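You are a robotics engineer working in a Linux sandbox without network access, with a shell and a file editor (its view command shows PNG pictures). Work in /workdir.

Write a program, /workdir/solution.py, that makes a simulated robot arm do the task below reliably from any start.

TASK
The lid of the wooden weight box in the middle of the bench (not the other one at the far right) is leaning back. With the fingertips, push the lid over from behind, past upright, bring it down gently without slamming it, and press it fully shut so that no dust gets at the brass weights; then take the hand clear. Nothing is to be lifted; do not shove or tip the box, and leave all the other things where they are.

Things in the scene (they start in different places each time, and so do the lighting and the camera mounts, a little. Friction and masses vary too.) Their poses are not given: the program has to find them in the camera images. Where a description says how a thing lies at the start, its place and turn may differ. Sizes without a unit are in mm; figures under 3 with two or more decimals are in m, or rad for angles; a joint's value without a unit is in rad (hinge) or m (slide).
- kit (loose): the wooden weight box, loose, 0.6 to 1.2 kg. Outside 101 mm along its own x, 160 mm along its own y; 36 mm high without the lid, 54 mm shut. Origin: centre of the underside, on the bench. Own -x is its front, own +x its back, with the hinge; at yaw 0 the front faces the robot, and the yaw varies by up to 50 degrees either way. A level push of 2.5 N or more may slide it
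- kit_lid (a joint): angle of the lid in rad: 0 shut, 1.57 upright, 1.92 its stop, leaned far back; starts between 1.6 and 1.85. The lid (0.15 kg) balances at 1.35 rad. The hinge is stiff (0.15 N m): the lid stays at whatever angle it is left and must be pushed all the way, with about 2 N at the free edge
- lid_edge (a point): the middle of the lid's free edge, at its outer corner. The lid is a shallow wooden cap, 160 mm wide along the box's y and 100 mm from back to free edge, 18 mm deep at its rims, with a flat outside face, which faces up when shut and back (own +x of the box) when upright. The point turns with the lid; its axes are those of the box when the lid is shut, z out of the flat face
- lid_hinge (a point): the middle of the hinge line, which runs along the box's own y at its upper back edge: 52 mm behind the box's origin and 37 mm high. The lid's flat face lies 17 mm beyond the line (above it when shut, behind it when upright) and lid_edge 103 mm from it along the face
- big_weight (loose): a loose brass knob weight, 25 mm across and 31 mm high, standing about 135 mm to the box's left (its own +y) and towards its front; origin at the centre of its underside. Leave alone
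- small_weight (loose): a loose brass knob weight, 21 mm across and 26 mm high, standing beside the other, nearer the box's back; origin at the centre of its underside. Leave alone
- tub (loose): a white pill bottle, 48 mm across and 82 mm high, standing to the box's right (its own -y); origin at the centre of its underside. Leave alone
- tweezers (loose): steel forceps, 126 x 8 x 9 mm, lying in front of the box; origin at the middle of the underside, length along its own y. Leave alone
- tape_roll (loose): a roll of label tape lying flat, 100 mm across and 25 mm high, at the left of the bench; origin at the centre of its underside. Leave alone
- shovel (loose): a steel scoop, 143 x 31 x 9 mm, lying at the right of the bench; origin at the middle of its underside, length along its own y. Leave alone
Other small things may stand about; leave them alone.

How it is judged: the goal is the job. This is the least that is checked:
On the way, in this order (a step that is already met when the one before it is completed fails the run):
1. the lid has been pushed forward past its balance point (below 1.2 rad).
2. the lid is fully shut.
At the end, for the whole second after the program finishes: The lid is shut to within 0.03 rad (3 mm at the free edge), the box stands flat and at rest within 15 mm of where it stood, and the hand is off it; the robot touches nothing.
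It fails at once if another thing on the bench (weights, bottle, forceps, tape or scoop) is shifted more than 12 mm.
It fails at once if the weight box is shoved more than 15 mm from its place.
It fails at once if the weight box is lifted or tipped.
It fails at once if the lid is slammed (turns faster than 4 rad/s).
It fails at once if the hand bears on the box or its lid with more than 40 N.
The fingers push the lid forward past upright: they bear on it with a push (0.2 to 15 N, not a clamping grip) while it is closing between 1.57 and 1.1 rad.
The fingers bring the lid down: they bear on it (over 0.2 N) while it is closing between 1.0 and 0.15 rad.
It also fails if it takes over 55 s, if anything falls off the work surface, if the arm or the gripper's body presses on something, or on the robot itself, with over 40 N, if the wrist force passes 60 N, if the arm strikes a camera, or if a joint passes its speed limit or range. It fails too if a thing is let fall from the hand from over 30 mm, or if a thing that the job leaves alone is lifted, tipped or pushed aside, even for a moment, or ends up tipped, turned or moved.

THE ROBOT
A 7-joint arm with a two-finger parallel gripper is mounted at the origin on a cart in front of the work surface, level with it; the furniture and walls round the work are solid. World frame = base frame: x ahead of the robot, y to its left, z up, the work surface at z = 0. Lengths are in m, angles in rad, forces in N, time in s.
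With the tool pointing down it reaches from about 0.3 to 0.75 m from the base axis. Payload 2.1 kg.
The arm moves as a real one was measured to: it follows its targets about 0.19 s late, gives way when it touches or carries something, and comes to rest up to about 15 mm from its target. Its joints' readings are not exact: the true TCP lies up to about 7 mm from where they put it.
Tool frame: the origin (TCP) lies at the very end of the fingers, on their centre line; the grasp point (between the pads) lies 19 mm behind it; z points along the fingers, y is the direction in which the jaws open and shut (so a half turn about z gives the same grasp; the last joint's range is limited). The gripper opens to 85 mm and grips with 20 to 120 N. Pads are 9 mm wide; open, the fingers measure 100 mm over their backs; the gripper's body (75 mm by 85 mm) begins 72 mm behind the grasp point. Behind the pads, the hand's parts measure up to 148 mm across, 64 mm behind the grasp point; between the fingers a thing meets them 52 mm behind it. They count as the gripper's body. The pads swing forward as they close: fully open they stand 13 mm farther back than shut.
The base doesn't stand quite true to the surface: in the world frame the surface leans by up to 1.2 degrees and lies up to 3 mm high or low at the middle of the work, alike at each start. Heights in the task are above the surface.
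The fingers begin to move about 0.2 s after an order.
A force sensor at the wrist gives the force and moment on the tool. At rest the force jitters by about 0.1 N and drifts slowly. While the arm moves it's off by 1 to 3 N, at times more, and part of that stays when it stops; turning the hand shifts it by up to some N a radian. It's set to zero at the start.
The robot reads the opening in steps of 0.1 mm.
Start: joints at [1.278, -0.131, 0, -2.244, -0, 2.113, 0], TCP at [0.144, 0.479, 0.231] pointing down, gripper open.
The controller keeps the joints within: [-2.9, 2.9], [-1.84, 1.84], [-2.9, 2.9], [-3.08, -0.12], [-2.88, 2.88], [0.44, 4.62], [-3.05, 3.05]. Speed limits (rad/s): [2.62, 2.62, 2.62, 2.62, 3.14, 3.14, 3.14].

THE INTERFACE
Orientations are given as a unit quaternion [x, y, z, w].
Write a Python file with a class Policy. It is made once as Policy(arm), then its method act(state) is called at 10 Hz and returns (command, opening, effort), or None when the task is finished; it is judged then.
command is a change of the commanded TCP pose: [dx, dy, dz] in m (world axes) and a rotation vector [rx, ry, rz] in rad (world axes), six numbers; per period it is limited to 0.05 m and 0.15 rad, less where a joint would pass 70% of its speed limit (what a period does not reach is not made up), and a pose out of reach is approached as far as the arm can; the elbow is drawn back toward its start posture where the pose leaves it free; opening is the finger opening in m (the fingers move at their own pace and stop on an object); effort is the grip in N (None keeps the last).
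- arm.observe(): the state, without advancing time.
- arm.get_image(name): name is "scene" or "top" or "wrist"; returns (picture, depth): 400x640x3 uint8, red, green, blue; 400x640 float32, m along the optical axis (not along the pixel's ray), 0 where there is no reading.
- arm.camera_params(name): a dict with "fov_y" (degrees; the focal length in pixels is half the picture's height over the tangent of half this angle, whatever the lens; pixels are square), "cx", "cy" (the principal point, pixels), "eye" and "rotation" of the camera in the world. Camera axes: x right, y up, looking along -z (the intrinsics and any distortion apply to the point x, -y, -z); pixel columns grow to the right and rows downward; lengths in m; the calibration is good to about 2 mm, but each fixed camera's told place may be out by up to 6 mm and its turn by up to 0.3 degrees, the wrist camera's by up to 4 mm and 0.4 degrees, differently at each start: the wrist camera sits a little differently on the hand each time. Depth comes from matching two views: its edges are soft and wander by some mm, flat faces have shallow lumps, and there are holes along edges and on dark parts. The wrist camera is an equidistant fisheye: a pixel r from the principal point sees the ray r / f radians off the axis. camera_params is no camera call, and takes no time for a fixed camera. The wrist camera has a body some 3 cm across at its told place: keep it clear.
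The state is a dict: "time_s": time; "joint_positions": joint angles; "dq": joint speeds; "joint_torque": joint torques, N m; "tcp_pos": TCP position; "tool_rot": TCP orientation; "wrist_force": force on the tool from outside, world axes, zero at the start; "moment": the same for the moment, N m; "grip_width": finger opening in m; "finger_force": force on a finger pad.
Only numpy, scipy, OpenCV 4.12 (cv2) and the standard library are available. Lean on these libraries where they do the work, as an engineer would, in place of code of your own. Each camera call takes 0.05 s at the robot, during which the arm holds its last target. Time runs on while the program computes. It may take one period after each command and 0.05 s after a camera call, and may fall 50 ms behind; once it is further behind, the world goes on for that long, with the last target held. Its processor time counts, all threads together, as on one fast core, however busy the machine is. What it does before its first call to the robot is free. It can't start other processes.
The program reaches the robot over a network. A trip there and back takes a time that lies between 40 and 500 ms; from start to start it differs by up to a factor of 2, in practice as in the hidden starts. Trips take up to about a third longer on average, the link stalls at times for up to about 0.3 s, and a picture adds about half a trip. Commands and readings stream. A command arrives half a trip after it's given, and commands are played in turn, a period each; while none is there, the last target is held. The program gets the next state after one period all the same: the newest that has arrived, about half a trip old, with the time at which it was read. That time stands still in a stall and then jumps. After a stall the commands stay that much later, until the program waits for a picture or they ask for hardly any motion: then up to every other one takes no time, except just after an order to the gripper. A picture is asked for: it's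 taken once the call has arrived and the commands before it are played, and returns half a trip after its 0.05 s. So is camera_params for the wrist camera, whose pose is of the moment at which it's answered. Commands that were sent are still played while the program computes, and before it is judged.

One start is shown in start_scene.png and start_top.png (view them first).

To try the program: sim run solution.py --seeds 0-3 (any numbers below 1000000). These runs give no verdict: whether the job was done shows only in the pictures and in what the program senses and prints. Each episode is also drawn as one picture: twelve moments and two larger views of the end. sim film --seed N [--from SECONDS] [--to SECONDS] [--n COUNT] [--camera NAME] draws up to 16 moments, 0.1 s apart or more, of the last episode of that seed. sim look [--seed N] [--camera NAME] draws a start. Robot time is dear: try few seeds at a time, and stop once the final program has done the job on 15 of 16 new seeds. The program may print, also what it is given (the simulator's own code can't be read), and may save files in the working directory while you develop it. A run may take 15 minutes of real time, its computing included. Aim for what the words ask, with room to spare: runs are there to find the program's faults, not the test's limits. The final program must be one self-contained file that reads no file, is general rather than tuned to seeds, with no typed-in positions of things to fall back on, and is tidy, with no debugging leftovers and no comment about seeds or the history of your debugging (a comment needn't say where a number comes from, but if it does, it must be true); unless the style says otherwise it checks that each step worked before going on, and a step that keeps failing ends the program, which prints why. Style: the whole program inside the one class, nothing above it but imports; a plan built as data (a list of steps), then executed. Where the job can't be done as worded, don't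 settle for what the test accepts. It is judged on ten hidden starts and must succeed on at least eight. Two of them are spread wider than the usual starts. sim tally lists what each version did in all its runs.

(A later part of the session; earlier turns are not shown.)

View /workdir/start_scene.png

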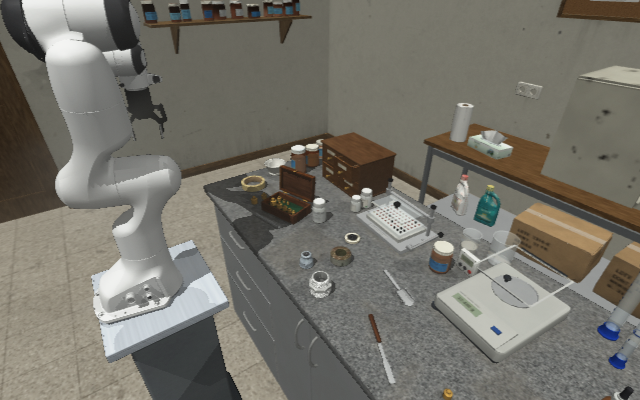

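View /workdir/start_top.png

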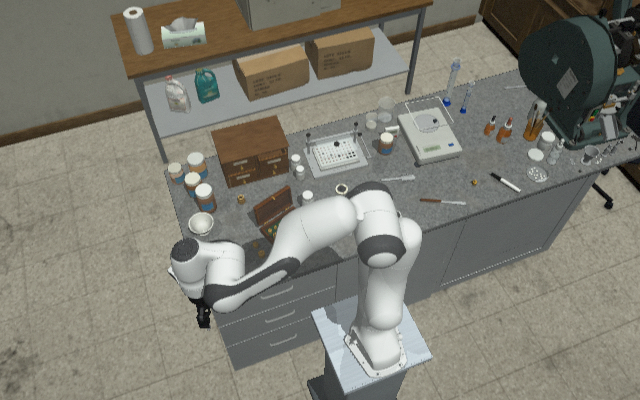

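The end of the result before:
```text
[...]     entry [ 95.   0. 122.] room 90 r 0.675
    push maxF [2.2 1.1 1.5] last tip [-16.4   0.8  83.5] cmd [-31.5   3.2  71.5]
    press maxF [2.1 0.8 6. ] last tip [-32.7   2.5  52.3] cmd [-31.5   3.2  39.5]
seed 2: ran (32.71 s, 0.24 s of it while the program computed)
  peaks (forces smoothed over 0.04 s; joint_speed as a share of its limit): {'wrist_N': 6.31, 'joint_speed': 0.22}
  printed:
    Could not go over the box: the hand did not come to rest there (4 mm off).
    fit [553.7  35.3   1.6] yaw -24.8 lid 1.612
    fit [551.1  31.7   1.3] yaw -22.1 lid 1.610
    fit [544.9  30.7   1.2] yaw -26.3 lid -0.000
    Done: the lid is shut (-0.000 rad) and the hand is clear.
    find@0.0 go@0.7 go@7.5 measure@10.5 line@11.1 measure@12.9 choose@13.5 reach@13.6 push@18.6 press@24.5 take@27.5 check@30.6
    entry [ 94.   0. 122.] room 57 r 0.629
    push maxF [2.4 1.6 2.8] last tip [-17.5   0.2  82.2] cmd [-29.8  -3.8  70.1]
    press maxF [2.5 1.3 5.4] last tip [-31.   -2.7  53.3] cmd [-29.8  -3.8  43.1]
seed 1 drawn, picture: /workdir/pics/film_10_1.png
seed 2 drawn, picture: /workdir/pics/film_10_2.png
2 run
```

```bash
cd /workdir; cat > l.py <<'E'
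import pickle,glob,sys,numpy as np
from scipy.spatial.transform import Rotation as R
np.set_printoptions(precision=1,suppress=True,linewidth=220)
d=pickle.load(open(sorted(glob.glob('d/r*.pkl'))[int(sys.argv[1])],'rb'))
for l in d['log']:
  if float(sys.argv[2])<=l['time_s']<=float(sys.argv[3]):
    print('%.2f'%l['time_s'],l['step'][:10],(l['tcp_pos']-l['cmd'])*1e3,'yaw %.2f'%np.degrees(R.from_quat(l['tool_rot']).as_euler('ZYX')[0]),'dq',(l['dq']*1e3).round().astype(int),l.get('tip',np.zeros(1))*1e3,l.get('F',''))
E
python3 l.py 0 3 29
```

View /workdir/pics/film_10_2.png

```text
3.07 go over th [-71.6  61.8   1.4] yaw 15.12 dq [-344  415 -110  421  132    0    1] [0.] 
3.17 go over th [-60.9  51.9   1.2] yaw 12.13 dq [-330  419  -75  427  160    1    0] [0.] 
3.27 go over th [-48.8  40.9   0.8] yaw 9.41 dq [-315  406  -37  424  166  -40    0] [0.] 
3.37 go over th [-36.1  28.6   0.4] yaw 7.05 dq [-297  374   -1  406  154  -72    3] [0.] 
3.47 go over th [-23.8  16.7   0.2] yaw 5.05 dq [-248  328    1  366  130  -79    9] [0.] 
3.57 go over th [-13.8   6.8  -0.1] yaw 3.43 dq [-198  271    3  307   99  -73    9] [0.] 
3.67 go over th [-6.1 -0.6 -0.5] yaw 2.24 dq [-188  200   60  227   62  -56   13] [0.] 
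3.77 go over th [-1.2 -4.7 -0.9] yaw 1.55 dq [-163  122  111  139   24  -36   22] [0.] 
3.87 go over th [ 1.3 -5.6 -1.4] yaw 1.26 dq [-133   55  136   63   -1  -18   32] [0.] 
3.97 go over th [ 2.1 -4.7 -1.7] yaw 1.16 dq [-118   15  138   22    0  -10   29] [0.] 
4.07 go over th [ 2.3 -3.5 -1.7] yaw 1.13 dq [-117    0  132    9    1   -5   21] [0.] 
4.17 go over th [ 2.3 -2.8 -1.6] yaw 1.10 dq [-119    0  124    6    0   -2    9] [0.] 
4.27 go over th [ 2.4 -2.6 -1.6] yaw 1.07 dq [-118    0  118    4    0   -1    4] [0.] 
4.37 go over th [ 2.5 -2.5 -1.7] yaw 1.05 dq [-115    0  113    3    0    0    4] [0.] 
4.47 go over th [ 2.5 -2.5 -1.8] yaw 1.02 dq [-109    0  111    2    0    0    4] [0.] 
4.57 go over th [ 2.6 -2.3 -1.8] yaw 1.01 dq [-104    0  107    3    0   -1    4] [0.] 
4.67 go over th [ 2.6 -2.1 -1.9] yaw 0.99 dq [-100    0  103    3    0    1    5] [0.] 
4.77 go over th [ 2.7 -1.8 -2. ] yaw 0.98 dq [-96   0  99   1   0   0   5] [0.] 
4.87 go over th [ 2.7 -1.6 -2. ] yaw 0.96 dq [-93   0  95   3   0   0   4] [0.] 
4.97 go over th [ 2.7 -1.4 -2.1] yaw 0.95 dq [-89   0  92   2   0   0   3] [0.] 
5.07 go over th [ 2.8 -1.2 -2.1] yaw 0.94 dq [-86   0  89   2   0   0   4] [0.] 
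5.17 go over th [ 2.8 -1.1 -2.1] yaw 0.92 dq [-83   0  85   2   0  -1   3] [0.] 
5.27 go over th [ 2.8 -0.9 -2.2] yaw 0.91 dq [-79   0  81   1   0   0   4] [0.] 
5.37 go over th [ 2.8 -0.7 -2.2] yaw 0.90 dq [-76   0  79   1   0   0   3] [0.] 
5.47 go over th [ 2.9 -0.6 -2.2] yaw 0.89 dq [-74   0  76   1  -1   1   4] [0.] 
5.57 go over th [ 2.9 -0.5 -2.3] yaw 0.88 dq [-71   0  73   1   0   0   3] [0.] 
5.67 go over th [ 2.9 -0.3 -2.3] yaw 0.87 dq [-69   0  70   1   0   0   3] [0.] 
5.77 go over th [ 2.9 -0.2 -2.3] yaw 0.86 dq [-66   0  68   1   0   1   3] [0.] 
5.87 go over th [ 2.9 -0.  -2.4] yaw 0.85 dq [-64   0  65   1   0   0   3] [0.] 
5.97 go over th [ 2.9  0.1 -2.4] yaw 0.84 dq [-62   0  63   1   0  -1   3] [0.] 
6.07 go over th [ 3.   0.2 -2.4] yaw 0.83 dq [-59   0  60   1   1   0   2] [0.] 
6.17 go over th [ 3.   0.3 -2.4] yaw 0.82 dq [-57   0  58   1   0  -1   3] [0.] 
6.27 go over th [ 3.   0.5 -2.4] yaw 0.82 dq [-55   1  55   2   0   0   3] [0.] 
6.37 go over th [ 3.   0.6 -2.4] yaw 0.81 dq [-53   0  55   1   0  -1   1] [0.] 
6.47 go over th [ 3.   0.7 -2.5] yaw 0.80 dq [-50   0  52   0   0   0   2] [0.] 
6.57 go over th [ 3.   0.8 -2.5] yaw 0.79 dq [-49   1  49   0  -1   0   1] [0.] 
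6.67 go over th [ 3.   0.9 -2.5] yaw 0.79 dq [-46   0  47   1   0   0   2] [0.] 
6.77 go over th [ 3.   1.  -2.5] yaw 0.78 dq [-45   0  46   1   0   0   2] [0.] 
6.87 go over th [ 3.   1.1 -2.5] yaw 0.78 dq [-43   0  45   0   0   0   2] [0.] 
6.97 go over th [ 3.   1.1 -2.5] yaw 0.77 dq [-42  -1  43   0   0   1   2] [0.] 
7.07 go over th [ 3.   1.2 -2.5] yaw 0.76 dq [-40   0  42   0   0   0   2] [0.] 
7.17 go over th [ 3.   1.3 -2.5] yaw 0.76 dq [-38   0  40   1   1   0   2] [0.] 
7.27 go over th [ 3.   1.4 -2.6] yaw 0.75 dq [-38   0  38   0   0   0   2] [0.] 
7.37 go over th [ 3.   1.5 -2.6] yaw 0.75 dq [-36   0  37   0   0   0   1] [0.] 
7.47 go over th [ 3.   1.6 -2.6] yaw 0.74 dq [-34   0  35   0   0  -1   2] [0.] 
7.57 go over th [ 3.   1.6 -2.6] yaw 0.74 dq [-33   0  34   0   0   0   1] [0.] 
7.67 go over th [ 3.   1.7 -2.6] yaw 0.73 dq [-32   1  33   0   0   0   1] [0.] 
7.77 go over th [ 3.   1.8 -2.6] yaw 0.73 dq [-31   0  31   0  -1   1   1] [0.] 
7.87 go over th [ 3.   1.8 -2.6] yaw 0.72 dq [-30   0  31   0   1   0   1] [0.] 
7.97 go over th [ 3.   1.9 -2.6] yaw 0.72 dq [-28   0  29   0  -1   0   1] [0.] 
8.07 go over th [ 3.   1.9 -2.6] yaw 0.72 dq [-28   0  28   1   0   0   1] [0.] 
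8.17 go over th [ 3.   2.  -2.6] yaw 0.72 dq [-26   0  27   0   0  -1   2] [0.] 
8.27 go over th [ 3.   2.  -2.6] yaw 0.71 dq [-26   0  26   1   1  -1   1] [0.] 
8.37 go over th [ 3.   2.1 -2.6] yaw 0.71 dq [-24   0  24   1   1  -1   0] [0.] 
8.47 go over th [ 3.   2.1 -2.6] yaw 0.70 dq [-23   0  24   0   1   0   1] [0.] 
8.57 go over th [ 3.   2.2 -2.6] yaw 0.70 dq [-22   0  24   0  -1   0   2] [0.] 
8.67 go over th [ 3.   2.2 -2.6] yaw 0.70 dq [-21   0  23  -1   0   1   0] [0.] 
8.77 go over th [ 3.   2.3 -2.6] yaw 0.69 dq [-21   1  22   1   0   0   1] [0.] 
8.87 go over th [ 3.   2.3 -2.6] yaw 0.69 dq [-21   0  21   0   0   0   1] [0.] 
8.97 go over th [ 3.   2.4 -2.6] yaw 0.69 dq [-20  -1  19   0   0   1   1] [0.] 
9.07 go over th [ 3.   2.4 -2.6] yaw 0.69 dq [-19   0  19   0   0   0   1] [0.] 
9.17 go over th [ 3.   2.5 -2.6] yaw 0.68 dq [-18   0  19   1   0   0   0] [0.] 
9.27 go over th [ 3.   2.5 -2.6] yaw 0.68 dq [-18   1  17   0   0   0   0] [0.] 
9.37 go over th [ 3.   2.5 -2.6] yaw 0.68 dq [-17   0  17   0   0   0   1] [0.] 
9.47 go over th [ 3.   2.5 -2.6] yaw 0.68 dq [-16   0  16   0   0   0   1] [0.] 
9.57 go over th [ 3.   2.6 -2.6] yaw 0.68 dq [-16   1  17   0  -1   1   1] [0.] 
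9.67 go over th [ 3.   2.6 -2.6] yaw 0.67 dq [-15   0  15   0  -1   1   1] [0.] 
9.77 go over th [ 3.   2.6 -2.6] yaw 0.68 dq [-15   0  15   0  -2   1   1] [0.] 
9.87 go over th [ 3.   2.6 -2.6] yaw 0.67 dq [-14   0  15   0  -2   0   1] [0.] 
9.97 go over th [ 3.   2.6 -2.6] yaw 0.68 dq [-13   0  13   0  -2   0   0] [0.] 
10.07 go over th [ 3.   2.6 -2.6] yaw 0.67 dq [-13   0  13   0  -2   0   1] [0.] 
10.17 go over th [ 3.   2.6 -2.6] yaw 0.67 dq [-12   0  12   1  -1   0   1] [0.] 
10.27 go over th [ 3.   2.6 -2.6] yaw 0.67 dq [-12   0  12   0  -1   0   0] [0.] 
10.37 go over th [ 3.   2.6 -2.6] yaw 0.67 dq [-11   0  12   0  -1   0   1] [0.] 
10.47 measure th [ 3.   2.6 -2.6] yaw 0.67 dq [-12   0  11   1  -1   0   0] [0.] 
11.08 line up wi [ 2.9  3.6 -2.7] yaw 0.67 dq [0 0 0 0 0 1 0] [ 20.   24.  235.8] 
11.36 line up wi [ 2.7  6.2 -2.9] yaw 0.67 dq [-5  0  5 -1 -1  0  1] [ 20.   24.  235.8] 
11.46 line up wi [ 2.4 10.  -3.2] yaw 0.67 dq [-3  0  3  0  0  0  0] [ 20.   24.  235.8] 
11.56 line up wi [ 2.  14.2 -3.5] yaw 0.61 dq [-2  0 -1 -1 -1  1 48] [ 20.   24.  235.8] 
11.66 line up wi [ 1.7 18.2 -3.8] yaw 0.03 dq [-13   0   1   1   0   0 174] [ 20.2  23.7 235.8] 
11.76 line up wi [ 1.5 20.7 -4.1] yaw -1.64 dq [-31   0   0   2  -1  -3 374] [ 20.9  22.6 235.9] 
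11.86 line up wi [ 1.6 21.  -4.1] yaw -4.51 dq [-51   0   1   6   0  -5 544] [ 22.1  20.6 236. ] 
11.96 line up wi [ 1.8 18.6 -3.9] yaw -8.28 dq [-60  -1  -5   8   0  -8 646] [ 23.8  17.7 236.2] 
12.06 line up wi [ 2.2 14.5 -3.6] yaw -12.48 dq [-44  -1 -31   8   0  -9 666] [ 25.8  14.1 236.5] 
12.16 line up wi [ 2.5 10.2 -3.3] yaw -16.59 dq [-36   0 -36   9   0  -9 600] [ 28.   10.3 236.8] 
12.26 line up wi [ 2.8  6.4 -3. ] yaw -20.03 dq [-30   0 -24   7  -1  -7 448] [ 29.8   7.  237.1] 
12.36 line up wi [ 3.   4.1 -2.8] yaw -22.26 dq [-24  -1  -2   4   0  -4 251] [ 31.    5.  237.3] 
12.46 line up wi [ 3.1  3.2 -2.7] yaw -23.32 dq [ -5   0   0   1   0  -2 111] [ 31.4   4.2 237.4] 
12.56 line up wi [ 3.   3.1 -2.7] yaw -23.77 dq [ 0  0  0  0 -1 -1 49] [ 31.4   4.1 237.3] 
12.66 line up wi [ 3.   3.1 -2.7] yaw -23.95 dq [ 0  0  0  1  0 -1 21] [ 31.4   4.1 237.3] 
12.76 line up wi [ 3.   3.1 -2.7] yaw -24.04 dq [0 0 0 0 0 0 9] [ 31.4   4.1 237.3] 
12.86 measure th [ 3.   3.1 -2.7] yaw -24.07 dq [-2  0  0  0  0  0  3] [ 31.4   4.1 237.3] 
13.48 choose a w [ 3.   2.3 -2.7] yaw -24.15 dq [0 0 0 1 0 0 0] [ 33.2   6.  237.6] 
13.58 reach behi [ 1.4  3.1 -0.9] yaw -24.15 dq [-1  1  0  0  0  0  0] [ 33.2   6.  237.7] 
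13.68 reach behi [-2.9  5.1  4.1] yaw -24.16 dq [0 0 1 0 0 0 0] [ 33.2   6.  237.7] 
13.78 reach behi [-9.3  8.1 11.4] yaw -24.16 dq [-1  0  2  1  0  0 -1] [ 33.2   6.  237.7] 
13.88 reach behi [-17.1  11.6  20.2] yaw -24.16 dq [-9  0  7  1  0  0  0] [ 33.2   6.  237.7] 
13.98 reach behi [-25.6  15.3  29.7] yaw -24.19 dq [-15   6   6   3   1  -1   0] [ 33.4   5.7 237.6] 
14.08 reach behi [-33.7  18.2  38.2] yaw -24.29 dq [-28  63   1  32   0  -1   0] [ 34.    4.9 236.5] 
14.18 reach behi [-40.   19.8  43.7] yaw -24.50 dq [-46 152   0  88   0  -1  -1] [ 36.2   3.5 233. ] 
14.28 reach behi [-43.5  19.7  44.9] yaw -24.79 dq [-59 241   0 149   0  -1  -1] [ 40.    1.8 226.9] 
14.38 reach behi [-42.6  18.   41.6] yaw -25.15 dq [-66 307   0 181  -1  91   1] [ 46.2   0.4 218.7] 
14.48 reach behi [-36.6  14.7  33.8] yaw -25.44 dq [-66 345   1 205   0 121 -36] [ 54.7  -0.3 209. ] 
14.58 reach behi [-28.5  10.7  23.5] yaw -25.55 dq [-65 345   0 218  -1 109 -51] [ 63.7  -1.  198.7] 
14.68 reach behi [-21.    6.9  14. ] yaw -25.59 dq [-57 312   1 211   0  80 -50] [ 72.1  -1.6 189.2] 
14.78 reach behi [-14.7   3.7   6.2] yaw -25.61 dq [-42 246   0 181  -1  43 -38] [ 79.   -2.1 181.3] 
14.88 reach behi [-10.2   1.6   1. ] yaw -25.62 dq [-22 155   0 130   1   8 -20] [ 83.9  -2.3 176.1] 
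14.98 reach behi [-7.6  0.7 -1.2] yaw -25.62 dq [-7 64 -1 70  0  0 -4] [ 86.6  -2.2 173.8] 
15.08 reach behi [-6.7  0.8 -1.3] yaw -25.62 dq [-1  7  5 28  1  0  0] [ 88.   -1.6 173.8] 
15.18 reach behi [-6.4  1.3 -0.5] yaw -25.58 dq [-5  0 11 18  1  1 -1] [ 88.7  -0.9 174.7] 
15.28 reach behi [-6.4  1.8  0.1] yaw -25.56 dq [-8  0 11  7  0  0  0] [ 89.   -0.4 175.2] 
15.38 reach behi [-6.7  2.1  0.3] yaw -25.55 dq [-11   0  12   1   0   0  -1] [ 89.1  -0.2 175.4] 
15.48 reach behi [-7.   2.3  0.4] yaw -25.55 dq [-13   0  12   4   0   0   0] [ 89.2  -0.2 175.5] 
15.58 reach behi [-7.2  2.4  0.7] yaw -25.56 dq [-13   0  10   8   0   0  -1] [ 89.4  -0.2 175.7] 
15.68 reach behi [-7.3  2.5  1.2] yaw -25.57 dq [-13   1  11   8   0   0   0] [ 89.8  -0.1 176.1] 
15.78 reach behi [-7.2  2.5  1.6] yaw -25.59 dq [-12   5  11  13   0   0   0] [ 90.2  -0.  176.3] 
15.88 reach behi [-6.8  2.4  1.6] yaw -25.60 dq [-12  10  10  13  -1   0   0] [ 90.6   0.  176.4] 
15.98 reach behi [-6.3  2.3  1.6] yaw -25.61 dq [-12  14   9  17   0   0   0] [ 91.1   0.1 176.3] 
16.08 reach behi [-5.9  2.2  1.4] yaw -25.62 dq [-10  14   9  16   0   0   0] [ 91.6   0.2 176.2] 
16.18 reach behi [-5.4  2.1  1.2] yaw -25.63 dq [-11  13   9  15  -1   0  -1] [ 92.    0.3 176. ] 
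16.28 reach behi [-5.1  2.1  1.1] yaw -25.64 dq [-9  9 10  9  1 -1 -1] [ 92.3   0.4 175.8] 
16.38 reach behi [-4.9  2.1  1. ] yaw -25.64 dq [-8  3  9  4  0  1  0] [ 92.5   0.5 175.7] 
16.48 reach behi [-4.9  2.2  0.9] yaw -25.64 dq [-7  1  8  1  0  0  0] [ 92.5   0.5 175.7] 
16.58 reach behi [-4.8  2.3  1. ] yaw -25.63 dq [-7  0  9  0  0  0  0] [ 92.5   0.6 175.7] 
16.68 reach behi [-4.8  2.3  1.8] yaw -25.63 dq [-6  0  9  0 -1  0  0] [ 92.5   0.7 175.7] [-0.1 -0.2 -0.4]
16.78 reach behi [-4.8  2.3  3.9] yaw -25.63 dq [-7  0  7  0 -2  0  0] [ 92.5   0.7 175.7] [ 0.1 -0.3 -0.2]
16.88 reach behi [-4.8  2.4  7.2] yaw -25.62 dq [-6  0  8  0 -2  0  0] [ 92.5   0.7 175.7] [ 0.1 -0.2 -0. ]
16.98 reach behi [-4.8  2.4 11.4] yaw -25.62 dq [-7  0  6  0 -3  0 -1] [ 92.5   0.7 175.7] [-0.   0.1 -0.3]
17.08 reach behi [-4.9  2.5 16.2] yaw -25.61 dq [-6  6  7  1 -3  0 -1] [ 92.5   0.7 175.6] [-0.1  0.3  0.1]
17.18 reach behi [-5.1  2.5 20.8] yaw -25.61 dq [-6 18  6  0 -2  0  0] [ 92.3   0.6 174.8] [-0.3 -0.4 -0.1]
17.28 reach behi [-5.5  2.5 24.7] yaw -25.61 dq [-6 37  6  0 -1 10  1] [ 92.    0.4 173.1] [ 0.  -0.1  0.2]
17.38 reach behi [-5.3  2.5 27.5] yaw -25.61 dq [-6 60  5  0 -2 55 -1] [ 92.2   0.5 170.3] [-0.3  0.2  0.1]
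17.48 reach behi [-4.4  2.4 29. ] yaw -25.61 dq [-6 79  6  0  0 79  1] [ 93.    0.8 166.4] [ 0.2  0.1 -0.2]
17.58 reach behi [-3.3  2.4 29.1] yaw -25.62 dq [-6 93  6  0 -1 91  0] [ 94.1   1.1 161.6] [ 0.4 -0.1  0.3]
17.68 reach behi [-2.1  2.3 28. ] yaw -25.62 dq [ -6  96   5  -7  -1 103   0] [ 95.1   1.5 156.2] [-0.1 -0.2 -0.3]
17.78 reach behi [-1.3  2.2 25.5] yaw -25.63 dq [ -5  89   5 -26  -1 112   0] [ 95.9   1.7 150.4] [-0.2 -0.2 -0.2]
17.88 reach behi [-0.9  2.1 21.8] yaw -25.64 dq [ -5  79   5 -36   0 112   0] [ 96.3   1.8 144.6] [ 0.2 -0.1 -0.3]
17.98 reach behi [-0.8  2.1 17.1] yaw -25.65 dq [ -5  69   4 -37  -1 103  -1] [ 96.4   1.9 139.1] [-0.1  0.1  0.1]
18.08 reach behi [-0.7  2.  12.2] yaw -25.65 dq [ -4  59   5 -32  -1  87   0] [ 96.5   1.8 134.2] [ 0.3  0.2 -0. ]
18.18 reach behi [-0.8  1.9  8.1] yaw -25.65 dq [ -4  48   4 -25   0  68   0] [ 96.4   1.8 130.1] [ 0.5 -0.1 -0.2]
18.28 reach behi [-0.8  1.9  5.1] yaw -25.65 dq [ -4  35   4 -15   0  44   0] [ 96.4   1.8 127.1] [ 0.1  0.2 -0.1]
18.38 reach behi [-0.5  1.9  3.6] yaw -25.65 dq [-3 18  4 -5 -1 19  1] [ 96.4   1.8 125.3] [ 0.5 -0.2 -0.1]
18.48 reach behi [-0.5  1.9  3. ] yaw -25.65 dq [-3  2  4  0 -2  3  0] [ 96.4   1.8 124.7] [ 0.1  0.1 -0.2]
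18.58 push the l [-0.4  2.1  3.1] yaw -25.65 dq [-4 -1  3  0 -1  0  0] [ 96.5   1.8 124.7] [-0. -0.  0.]
18.68 push the l [1.6 1.4 3.3] yaw -25.64 dq [-2  0  3  1 -1  1  0] [ 96.5   1.8 124.7] [ 0.2 -0.  -0.3]
18.78 push the l [3.5 0.8 3.5] yaw -25.64 dq [-4  0  4  0 -1  1  0] [ 96.5   1.8 124.7] [0.2 0.1 0. ]
18.88 push the l [5.4 0.1 3.7] yaw -25.63 dq [-4  0  3  0 -2  1 -1] [ 96.5   1.8 124.7] [ 0.1  0.  -0.2]
18.98 push the l [ 7.3 -0.6  3.8] yaw -25.64 dq [-3  0  2 -4 -1  5  1] [ 96.6   1.7 124.7] [-0.3  0.1 -0.1]
19.08 push the l [ 9.  -1.1  3.5] yaw -25.62 dq [  0   0   5 -22   0  21   0] [ 96.4   1.8 124.2] [ 0.2 -0.1  0.1]
19.18 push the l [10.3 -1.3  2.5] yaw -25.59 dq [  0   0   9 -37  -1  33  -1] [ 95.7   2.  123.1] [ 0.1  0.1 -0.1]
19.28 push the l [11.4 -1.3  1. ] yaw -25.54 dq [  0   1  10 -43  -1  37   0] [ 94.6   2.2 121.6] [-0.   0.  -0.1]
19.38 push the l [12.4 -1.3 -0.8] yaw -25.49 dq [  0   0  10 -43  -1  36   0] [ 93.5   2.4 120. ] [ 0.4  0.  -0.5]
19.48 push the l [14.3 -1.7 -3.1] yaw -25.44 dq [  0  -9   8 -49   0  35   0] [ 92.4   2.6 118.6] [-0.   0.1 -0.4]
19.58 push the l [15.6 -2.  -4.8] yaw -25.40 dq [  0 -28   8 -61  -1  29   0] [ 91.    2.6 117.6] [-0.   0.  -0.2]
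19.68 push the l [16.5 -2.3 -5.9] yaw -25.36 dq [  0 -44   8 -72  -1  25   0] [ 89.4   2.5 117.3] [ 0.2 -0.2 -0.2]
19.78 push the l [17.2 -2.6 -6.4] yaw -25.31 dq [  0 -57   9 -79   0  22   0] [ 87.5   2.4 117.5] [ 0.2 -0.1 -0.1]
19.88 push the l [17.6 -2.8 -6.5] yaw -25.26 dq [  0 -72  11 -94   0  20  -1] [ 85.4   2.2 117.9] [-0.2  0.  -0. ]
19.98 push the l [17.7 -2.9 -6.2] yaw -25.20 dq [   0  -81   13 -101    0   19    0] [ 82.8   2.  118.7] [ 0.2 -0.1 -0.3]
20.08 push the l [17.8 -3.  -5.5] yaw -25.13 dq [ -1 -76  10 -99 -11  76   0] [ 80.4   1.8 119.6] [ 1.3  0.2 -1.1]
20.18 push the l [19.5 -3.7 -4.9] yaw -25.08 dq [  0 -61   6 -85   0  55   1] [ 79.6   1.7 120.5] [ 1.4  0.5 -1. ]
20.28 push the l [20.4 -4.2 -4.6] yaw -25.04 dq [  0 -61   8 -88  -3  31   0] [ 77.9   1.4 120.8] [ 1.7  0.1 -1.5]
20.38 push the l [20.7 -4.6 -4.3] yaw -24.99 dq [  1 -66   9 -93  -2  26   0] [ 75.7   1.1 121. ] [ 1.7 -0.  -1.1]
20.48 push the l [20.7 -4.9 -4. ] yaw -24.93 dq [  0 -69  11 -98  -1  27   0] [ 73.3   0.8 121.3] [ 1.8  0.5 -1. ]
20.58 push the l [20.7 -5.1 -3.6] yaw -24.87 dq [   0  -70   12 -101    0   30   -1] [ 70.7   0.5 121.5] [ 1.8  0.2 -1.4]
20.68 push the l [20.6 -5.3 -3.2] yaw -24.81 dq [   0  -70   12 -100    0   31    0] [ 68.1   0.3 121.7] [ 1.8  0.5 -1. ]
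20.78 push the l [20.7 -5.5 -2.7] yaw -24.74 dq [   0  -70   13 -100    1   33   -1] [ 65.6   0.1 121.9] [ 1.8  0.3 -1.1]
20.88 push the l [20.7 -5.7 -2.1] yaw -24.67 dq [  0 -68  13 -99   1  34   0] [ 63.1  -0.  122.1] [ 1.7  0.1 -0.7]
20.98 push the l [20.8 -5.8 -1.5] yaw -24.60 dq [  0 -66  14 -97   0  35   0] [ 60.7  -0.1 122.3] [ 2.2  0.2 -0.6]
21.08 push the l [21.  -5.9 -0.8] yaw -24.53 dq [  0 -65  15 -96   0  36  -1] [ 58.3  -0.1 122.5] [ 2.   0.8 -0.4]
21.18 push the l [21.2 -6.  -0. ] yaw -24.45 dq [  3 -65  13 -95   0  38   5] [ 55.9  -0.1 122.7] [ 1.5  0.4 -0. ]
21.28 push the l [21.3 -5.9  0.7] yaw -24.42 dq [  9 -64   9 -94   1  38  14] [ 53.5   0.  122.8] [ 1.7  0.7 -0.1]
21.38 push the l [21.5 -5.7  1.6] yaw -24.40 dq [ 13 -64   7 -95   0  37  17] [ 51.    0.2 122.8] [1.9 0.7 0.2]
21.48 push the l [21.6 -5.5  2.5] yaw -24.39 dq [ 13 -63   7 -95   0  38  19] [ 48.5   0.4 122.9] [1.7 0.5 0.6]
21.58 push the l [21.7 -5.2  3.4] yaw -24.39 dq [ 14 -63   6 -94   1  39  20] [ 46.    0.7 122.8] [1.5 0.3 0.8]
21.68 push the l [21.8 -5.   4.4] yaw -24.39 dq [ 14 -62   5 -94   0  39  19] [ 43.6   0.9 122.8] [1.5 0.5 1.6]
21.78 push the l [22.  -4.8  5.4] yaw -24.38 dq [ 13 -57   4 -93   0  53  16] [ 41.3   1.  122.7] [2.  0.4 1.5]
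21.88 push the l [22.4 -4.7  6.5] yaw -24.38 dq [ 13 -56   5 -90   0  47  16] [ 39.2   1.2 122.5] [2.4 0.2 2.3]
21.98 push the l [22.6 -4.5  7.5] yaw -24.38 dq [ 14 -55   5 -92   1  44  17] [ 36.9   1.4 122.3] [2.3 0.6 2. ]
22.08 push the l [22.5 -4.2  8.5] yaw -24.38 dq [ 14 -52   4 -96   0  44  18] [ 34.5   1.5 121.9] [2.1 0.9 2.3]
22.18 push the l [22.3 -4.   9.1] yaw -24.38 dq [ 13 -47   4 -98   0  47  16] [ 31.9   1.4 121. ] [1.5 0.9 2.5]
22.28 push the l [21.9 -3.9  9.5] yaw -24.38 dq [ 13 -43   4 -97   0  50  16] [ 29.3   1.3 119.9] [1.5 0.6 2.6]
22.38 push the l [21.5 -3.9  9.7] yaw -24.38 dq [ 12 -39   3 -96   0  52  15] [ 26.6   1.1 118.6] [2.2 0.7 2.8]
22.48 push the l [21.1 -3.8  9.8] yaw -24.38 dq [ 13 -36   3 -95   0  53  16] [ 24.1   0.9 117.2] [1.7 0.7 2. ]
22.58 push the l [20.7 -3.8 10. ] yaw -24.38 dq [ 13 -35   3 -93   0  54  16] [ 21.5   0.8 115.8] [1.8 0.5 2.4]
22.68 push the l [20.3 -3.7 10.1] yaw -24.38 dq [ 13 -33   3 -91   0  54  16] [ 19.    0.6 114.3] [1.1 0.9 2.7]
22.78 push the l [19.9 -3.6 10.2] yaw -24.38 dq [ 13 -30   4 -90   0  54  15] [ 16.5   0.5 112.8] [0.6 0.3 2.8]
22.88 push the l [19.4 -3.5 10.4] yaw -24.37 dq [ 13 -28   3 -88   0  55  16] [ 14.    0.5 111.2] [1.1 0.6 2.4]
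22.98 push the l [19.  -3.3 10.5] yaw -24.38 dq [ 13 -26   4 -87  -1  56  16] [ 11.6   0.4 109.6] [0.8 0.8 2.4]
23.08 push the l [18.6 -3.2 10.6] yaw -24.37 dq [ 13 -24   3 -85   0  57  15] [  9.2   0.3 107.9] [0.9 0.9 2. ]
23.18 push the l [18.1 -3.1 10.7] yaw -24.37 dq [ 14 -21   4 -84   0  57  16] [  6.8   0.3 106.1] [1.1 0.9 2.6]
23.28 push the l [17.6 -2.9 10.7] yaw -24.37 dq [ 14 -19   3 -82   0  57  16] [  4.4   0.2 104.3] [0.5 0.6 2.7]
23.38 push the l [17.2 -2.8 10.8] yaw -24.37 dq [ 14 -16   3 -81   1  59  16] [  2.1   0.2 102.5] [0.7 1.2 2.4]
23.48 push the l [16.7 -2.6 10.9] yaw -24.37 dq [ 14 -14   3 -78   0  60  16] [ -0.1   0.2 100.6] [0.6 0.9 2.4]
23.58 push the l [16.3 -2.4 11. ] yaw -24.36 dq [ 14 -11   3 -77   0  61  15] [-2.3  0.1 98.7] [0.9 0.6 2.5]
23.68 push the l [15.8 -2.2 11.1] yaw -24.36 dq [ 14  -9   2 -74   1  62  14] [-4.5  0.1 96.7] [0.7 1.1 2.5]
23.78 push the l [15.3 -2.  11.1] yaw -24.36 dq [ 14  -6   4 -73   3  62  16] [-6.6  0.1 94.6] [0.4 1.  2.8]
23.88 push the l [14.9 -1.7 11.2] yaw -24.35 dq [ 14  -4   3 -70  -1  64  15] [-8.6  0.2 92.6] [0.4 1.1 2.3]
23.98 push the l [14.4 -1.5 11.3] yaw -24.35 dq [ 14  -1   2 -68  -1  66  15] [-10.6   0.2  90.5] [-0.1  0.7  2. ]
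24.08 push the l [14.  -1.3 11.3] yaw -24.35 dq [ 13   0   2 -68   1  68  13] [-12.5   0.2  88.3] [0.4 1.1 2.1]
24.18 push the l [13.6 -1.1 11.5] yaw -24.35 dq [ 13   0   1 -68   0  71  14] [-14.3   0.3  86.2] [0.6 1.6 1.9]
24.24 push the l [13.8 -1.2 12.6] yaw -24.35 dq [ 13   0   0 -67  -1  72  12] [-15.2   0.3  85. ] [0.4 1.3 1.8]
24.38 push the l [12.9 -0.8 12.1] yaw -24.35 dq [ 10   0   0 -66   1  74  10] [-17.5   0.2  82.2] [0.4 1.2 1.5]
24.48 press the  [11.5 -0.5 11.2] yaw -24.36 dq [  8   0   0 -61   0  66   7] [-18.9   0.   80.3] [0.6 1.1 1.5]
24.58 press the  [10.1 -0.3 10.5] yaw -24.37 dq [  3   0   0 -58   0  61   5] [-20.2  -0.3  78.5] [1.1 0.8 1.1]
24.68 press the  [ 8.8 -0.2  9.7] yaw -24.38 dq [  4   0   0 -59   0  64   6] [-21.5  -0.7  76.8] [0.8 1.  0.8]
24.78 press the  [ 7.5 -0.   9. ] yaw -24.39 dq [  5   0   0 -61   0  65   6] [-22.8  -1.1  75.1] [1.1 1.  1. ]
24.88 press the  [6.1 0.1 8.4] yaw -24.40 dq [  3   0   0 -44   1  41   2] [-24.   -1.5  73.5] [0.8 1.1 0.9]
24.98 press the  [5.2 0.  8.3] yaw -24.40 dq [  0   0   1 -26   1  22   0] [-24.9  -1.9  72.4] [0.9 0.7 0.9]
25.08 press the  [ 4.6 -0.   8.7] yaw -24.40 dq [  0   0   0 -17   0  17   0] [-25.4  -2.1  71.8] [1.1 0.9 0.6]
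25.18 press the  [4.3 0.  9.3] yaw -24.40 dq [  2   0   1 -15   1  20   1] [-25.7  -2.2  71.4] [1.  1.1 0.7]
25.28 press the  [4.  0.1 9.9] yaw -24.40 dq [  1   0   0 -14  -2  19   0] [-26.   -2.3  71. ] [0.8 0.7 0.9]
25.38 press the  [ 3.8  0.1 10.4] yaw -24.39 dq [  2   4   0 -13   0  19   2] [-26.2  -2.3  70.5] [0.8 0.8 0.8]
25.48 press the  [ 3.5  0.3 10.8] yaw -24.39 dq [ 4 11  0 -9  0 17  2] [-26.5  -2.3  69.9] [0.4 0.8 0.9]
25.58 press the  [ 3.2  0.5 10.9] yaw -24.38 dq [ 5 14  0 -9  0 17  2] [-26.9  -2.3  69. ] [0.4 1.  1.4]
25.68 press the  [ 2.8  0.7 10.9] yaw -24.36 dq [ 5 17  0 -7  1 17  2] [-27.4  -2.2  68. ] [0.1 1.  1.2]
25.78 press the  [ 2.4  0.9 10.9] yaw -24.35 dq [ 4 17  0 -6  0 17  3] [-27.8  -2.1  67. ] [0.1 1.3 1.3]
25.88 press the  [ 2.   1.1 10.8] yaw -24.34 dq [ 4 17 -1 -8  0 17  2] [-28.2  -2.1  65.9] [0.2 1.2 1.1]
25.98 press the  [ 1.7  1.3 10.8] yaw -24.34 dq [ 4 18  0 -7 -1 17  2] [-28.6  -2.1  64.9] [-0.2  0.9  1.2]
26.08 press the  [ 1.3  1.4 10.8] yaw -24.33 dq [ 2 18  0 -6  1 18  1] [-29.   -2.1  63.9] [-0.3  0.6  1.6]
26.18 press the  [ 1.   1.4 10.7] yaw -24.33 dq [ 0 19  0 -7 -1 19  0] [-29.3  -2.2  62.8] [-0.7  0.7  1.3]
26.28 press the  [ 0.8  1.4 10.7] yaw -24.33 dq [ 0 19 -1 -6 -1 20  0] [-29.5  -2.3  61.8] [-0.7  0.9  1. ]
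26.38 press the  [ 0.6  1.4 10.6] yaw -24.33 dq [ 0 20 -1 -5 -1 19  0] [-29.7  -2.4  60.7] [-0.7  0.5  1.1]
26.48 press the  [ 0.3  1.4 10.5] yaw -24.33 dq [ 0 20  0 -4  1 20  0] [-29.9  -2.4  59.6] [-0.5  0.7  1.4]
26.58 press the  [ 0.1  1.4 10.5] yaw -24.33 dq [ 0 20  0 -4  0 19  0] [-30.1  -2.5  58.6] [-0.7  0.3  1.2]
26.68 press the  [-0.1  1.4 10.4] yaw -24.33 dq [ 1 20 -1 -5  0 20  0] [-30.3  -2.6  57.5] [-0.8  0.5  1.6]
26.78 press the  [-0.2  1.4 10.4] yaw -24.33 dq [ 0 20 -1 -4  1 21  0] [-30.5  -2.6  56.5] [-0.6  0.4  1.5]
26.88 press the  [-0.4  1.4 10.3] yaw -24.33 dq [ 0 20  0 -3  0 21  0] [-30.6  -2.7  55.4] [-0.8  0.3  1.5]
26.98 press the  [-0.6  1.4 10.3] yaw -24.33 dq [ 2 20  0 -3  0 18  0] [-30.8  -2.7  54.4] [-1.4  0.8  1.3]
27.08 press the  [-0.8  1.6 10.3] yaw -24.32 dq [ 2 18  0 -4  0 21  0] [-31.   -2.7  53.4] [-1.4  0.8  2.3]
27.18 press the  [-0.8  1.6 10.2] yaw -24.31 dq [ 1  3  0 -1 -1  2  0] [-31.   -2.6  53.3] [-2.4 -0.2  5.4]
27.28 press the  [-0.8  1.6 10.2] yaw -24.32 dq [0 1 0 0 0 1 0] [-31.   -2.6  53.3] [-2.5 -0.1  5.4]
27.38 press the  [-0.8  1.6 10.2] yaw -24.31 dq [ 0  1  1 -1  1  1  1] [-31.   -2.7  53.3] [-2.4 -0.2  5.3]
27.48 take the h [-0.8  1.6  8.5] yaw -24.31 dq [0 0 0 0 1 0 0] [-31.1  -2.7  53.3] [-2.5 -0.4  5.9]
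27.58 take the h [-0.8  1.6  3.8] yaw -24.31 dq [1 0 0 0 1 0 0] [-31.1  -2.7  53.3] [-2.4 -0.3  5.5]
27.68 take the h [-0.8  1.6 -3.4] yaw -24.32 dq [ 0  0 -1  0  0  0  0] [-31.   -2.7  53.3] [-2.2 -0.1  5.9]
27.78 take the h [ -0.8   1.6 -12.8] yaw -24.31 dq [0 0 0 0 0 0 1] [-31.1  -2.7  53.3] [-2.4 -0.3  5.9]
27.88 take the h [ -0.8   1.6 -23.7] yaw -24.32 dq [0 0 0 0 0 0 0] [-31.   -2.7  53.3] [-2.4 -0.5  5.8]
27.98 take the h [ -0.8   1.6 -35.8] yaw -24.32 dq [ 0 -2  0  0  0 -1  0] [-31.   -2.7  53.3] [-2.2 -0.1  5.1]
28.08 take the h [ -0.7   1.6 -48.5] yaw -24.31 dq [ 0 -4 -2  0 -2  6 -1] [-30.9  -2.6  53.5] [-1.   0.1  1. ]
28.18 take the h [ -0.1   1.5 -60.4] yaw -24.33 dq [  0 -46  -2   1   0   0   0] [-30.3  -2.5  54.6] [-0.1 -0.3 -0.4]
28.28 take the h [  2.5   1.6 -68.7] yaw -24.33 dq [   0 -123   -1    6   -1   -6    0] [-28.   -1.5  59.2] [ 0.1 -0.4 -0.7]
28.38 take the h [  4.8   1.8 -72.3] yaw -24.32 dq [   0 -199    0   39    0 -204    0] [-25.8  -0.5  67.6] [ 0.2  0.3 -0.5]
28.48 take the h [  5.9   1.9 -71.5] yaw -24.30 dq [   0 -252    0   64    0 -305    1] [-24.8  -0.1  79.4] [ 0.1  0.9 -0.3]
28.58 take the h [  6.5   2.  -67. ] yaw -24.28 dq [   0 -272    0   75    0 -337    0] [-24.2   0.2  93.3] [ 0.4  0.3 -0.3]
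28.68 take the h [  6.9   2.1 -59.8] yaw -24.25 dq [   0 -267   -1   78    0 -334    0] [-23.8   0.3 107.7] [ 1.   0.4 -0.5]
28.78 take the h [  6.8   2.2 -50.6] yaw -24.23 dq [   0 -245   -1   79    0 -315    0] [-23.8   0.2 121.6] [0.5 0.4 0.1]
28.88 take the h [  6.6   2.2 -39.5] yaw -24.21 dq [   0 -213   -1   80    0 -285    1] [-23.9   0.  134.4] [-0.3  0.4 -0.4]
28.98 take the h [  4.    2.9 -31. ] yaw -24.20 dq [   0 -178   -1   78    0 -247    1] [-24.1  -0.1 145.7] [0.3 0.3 0.5]
```

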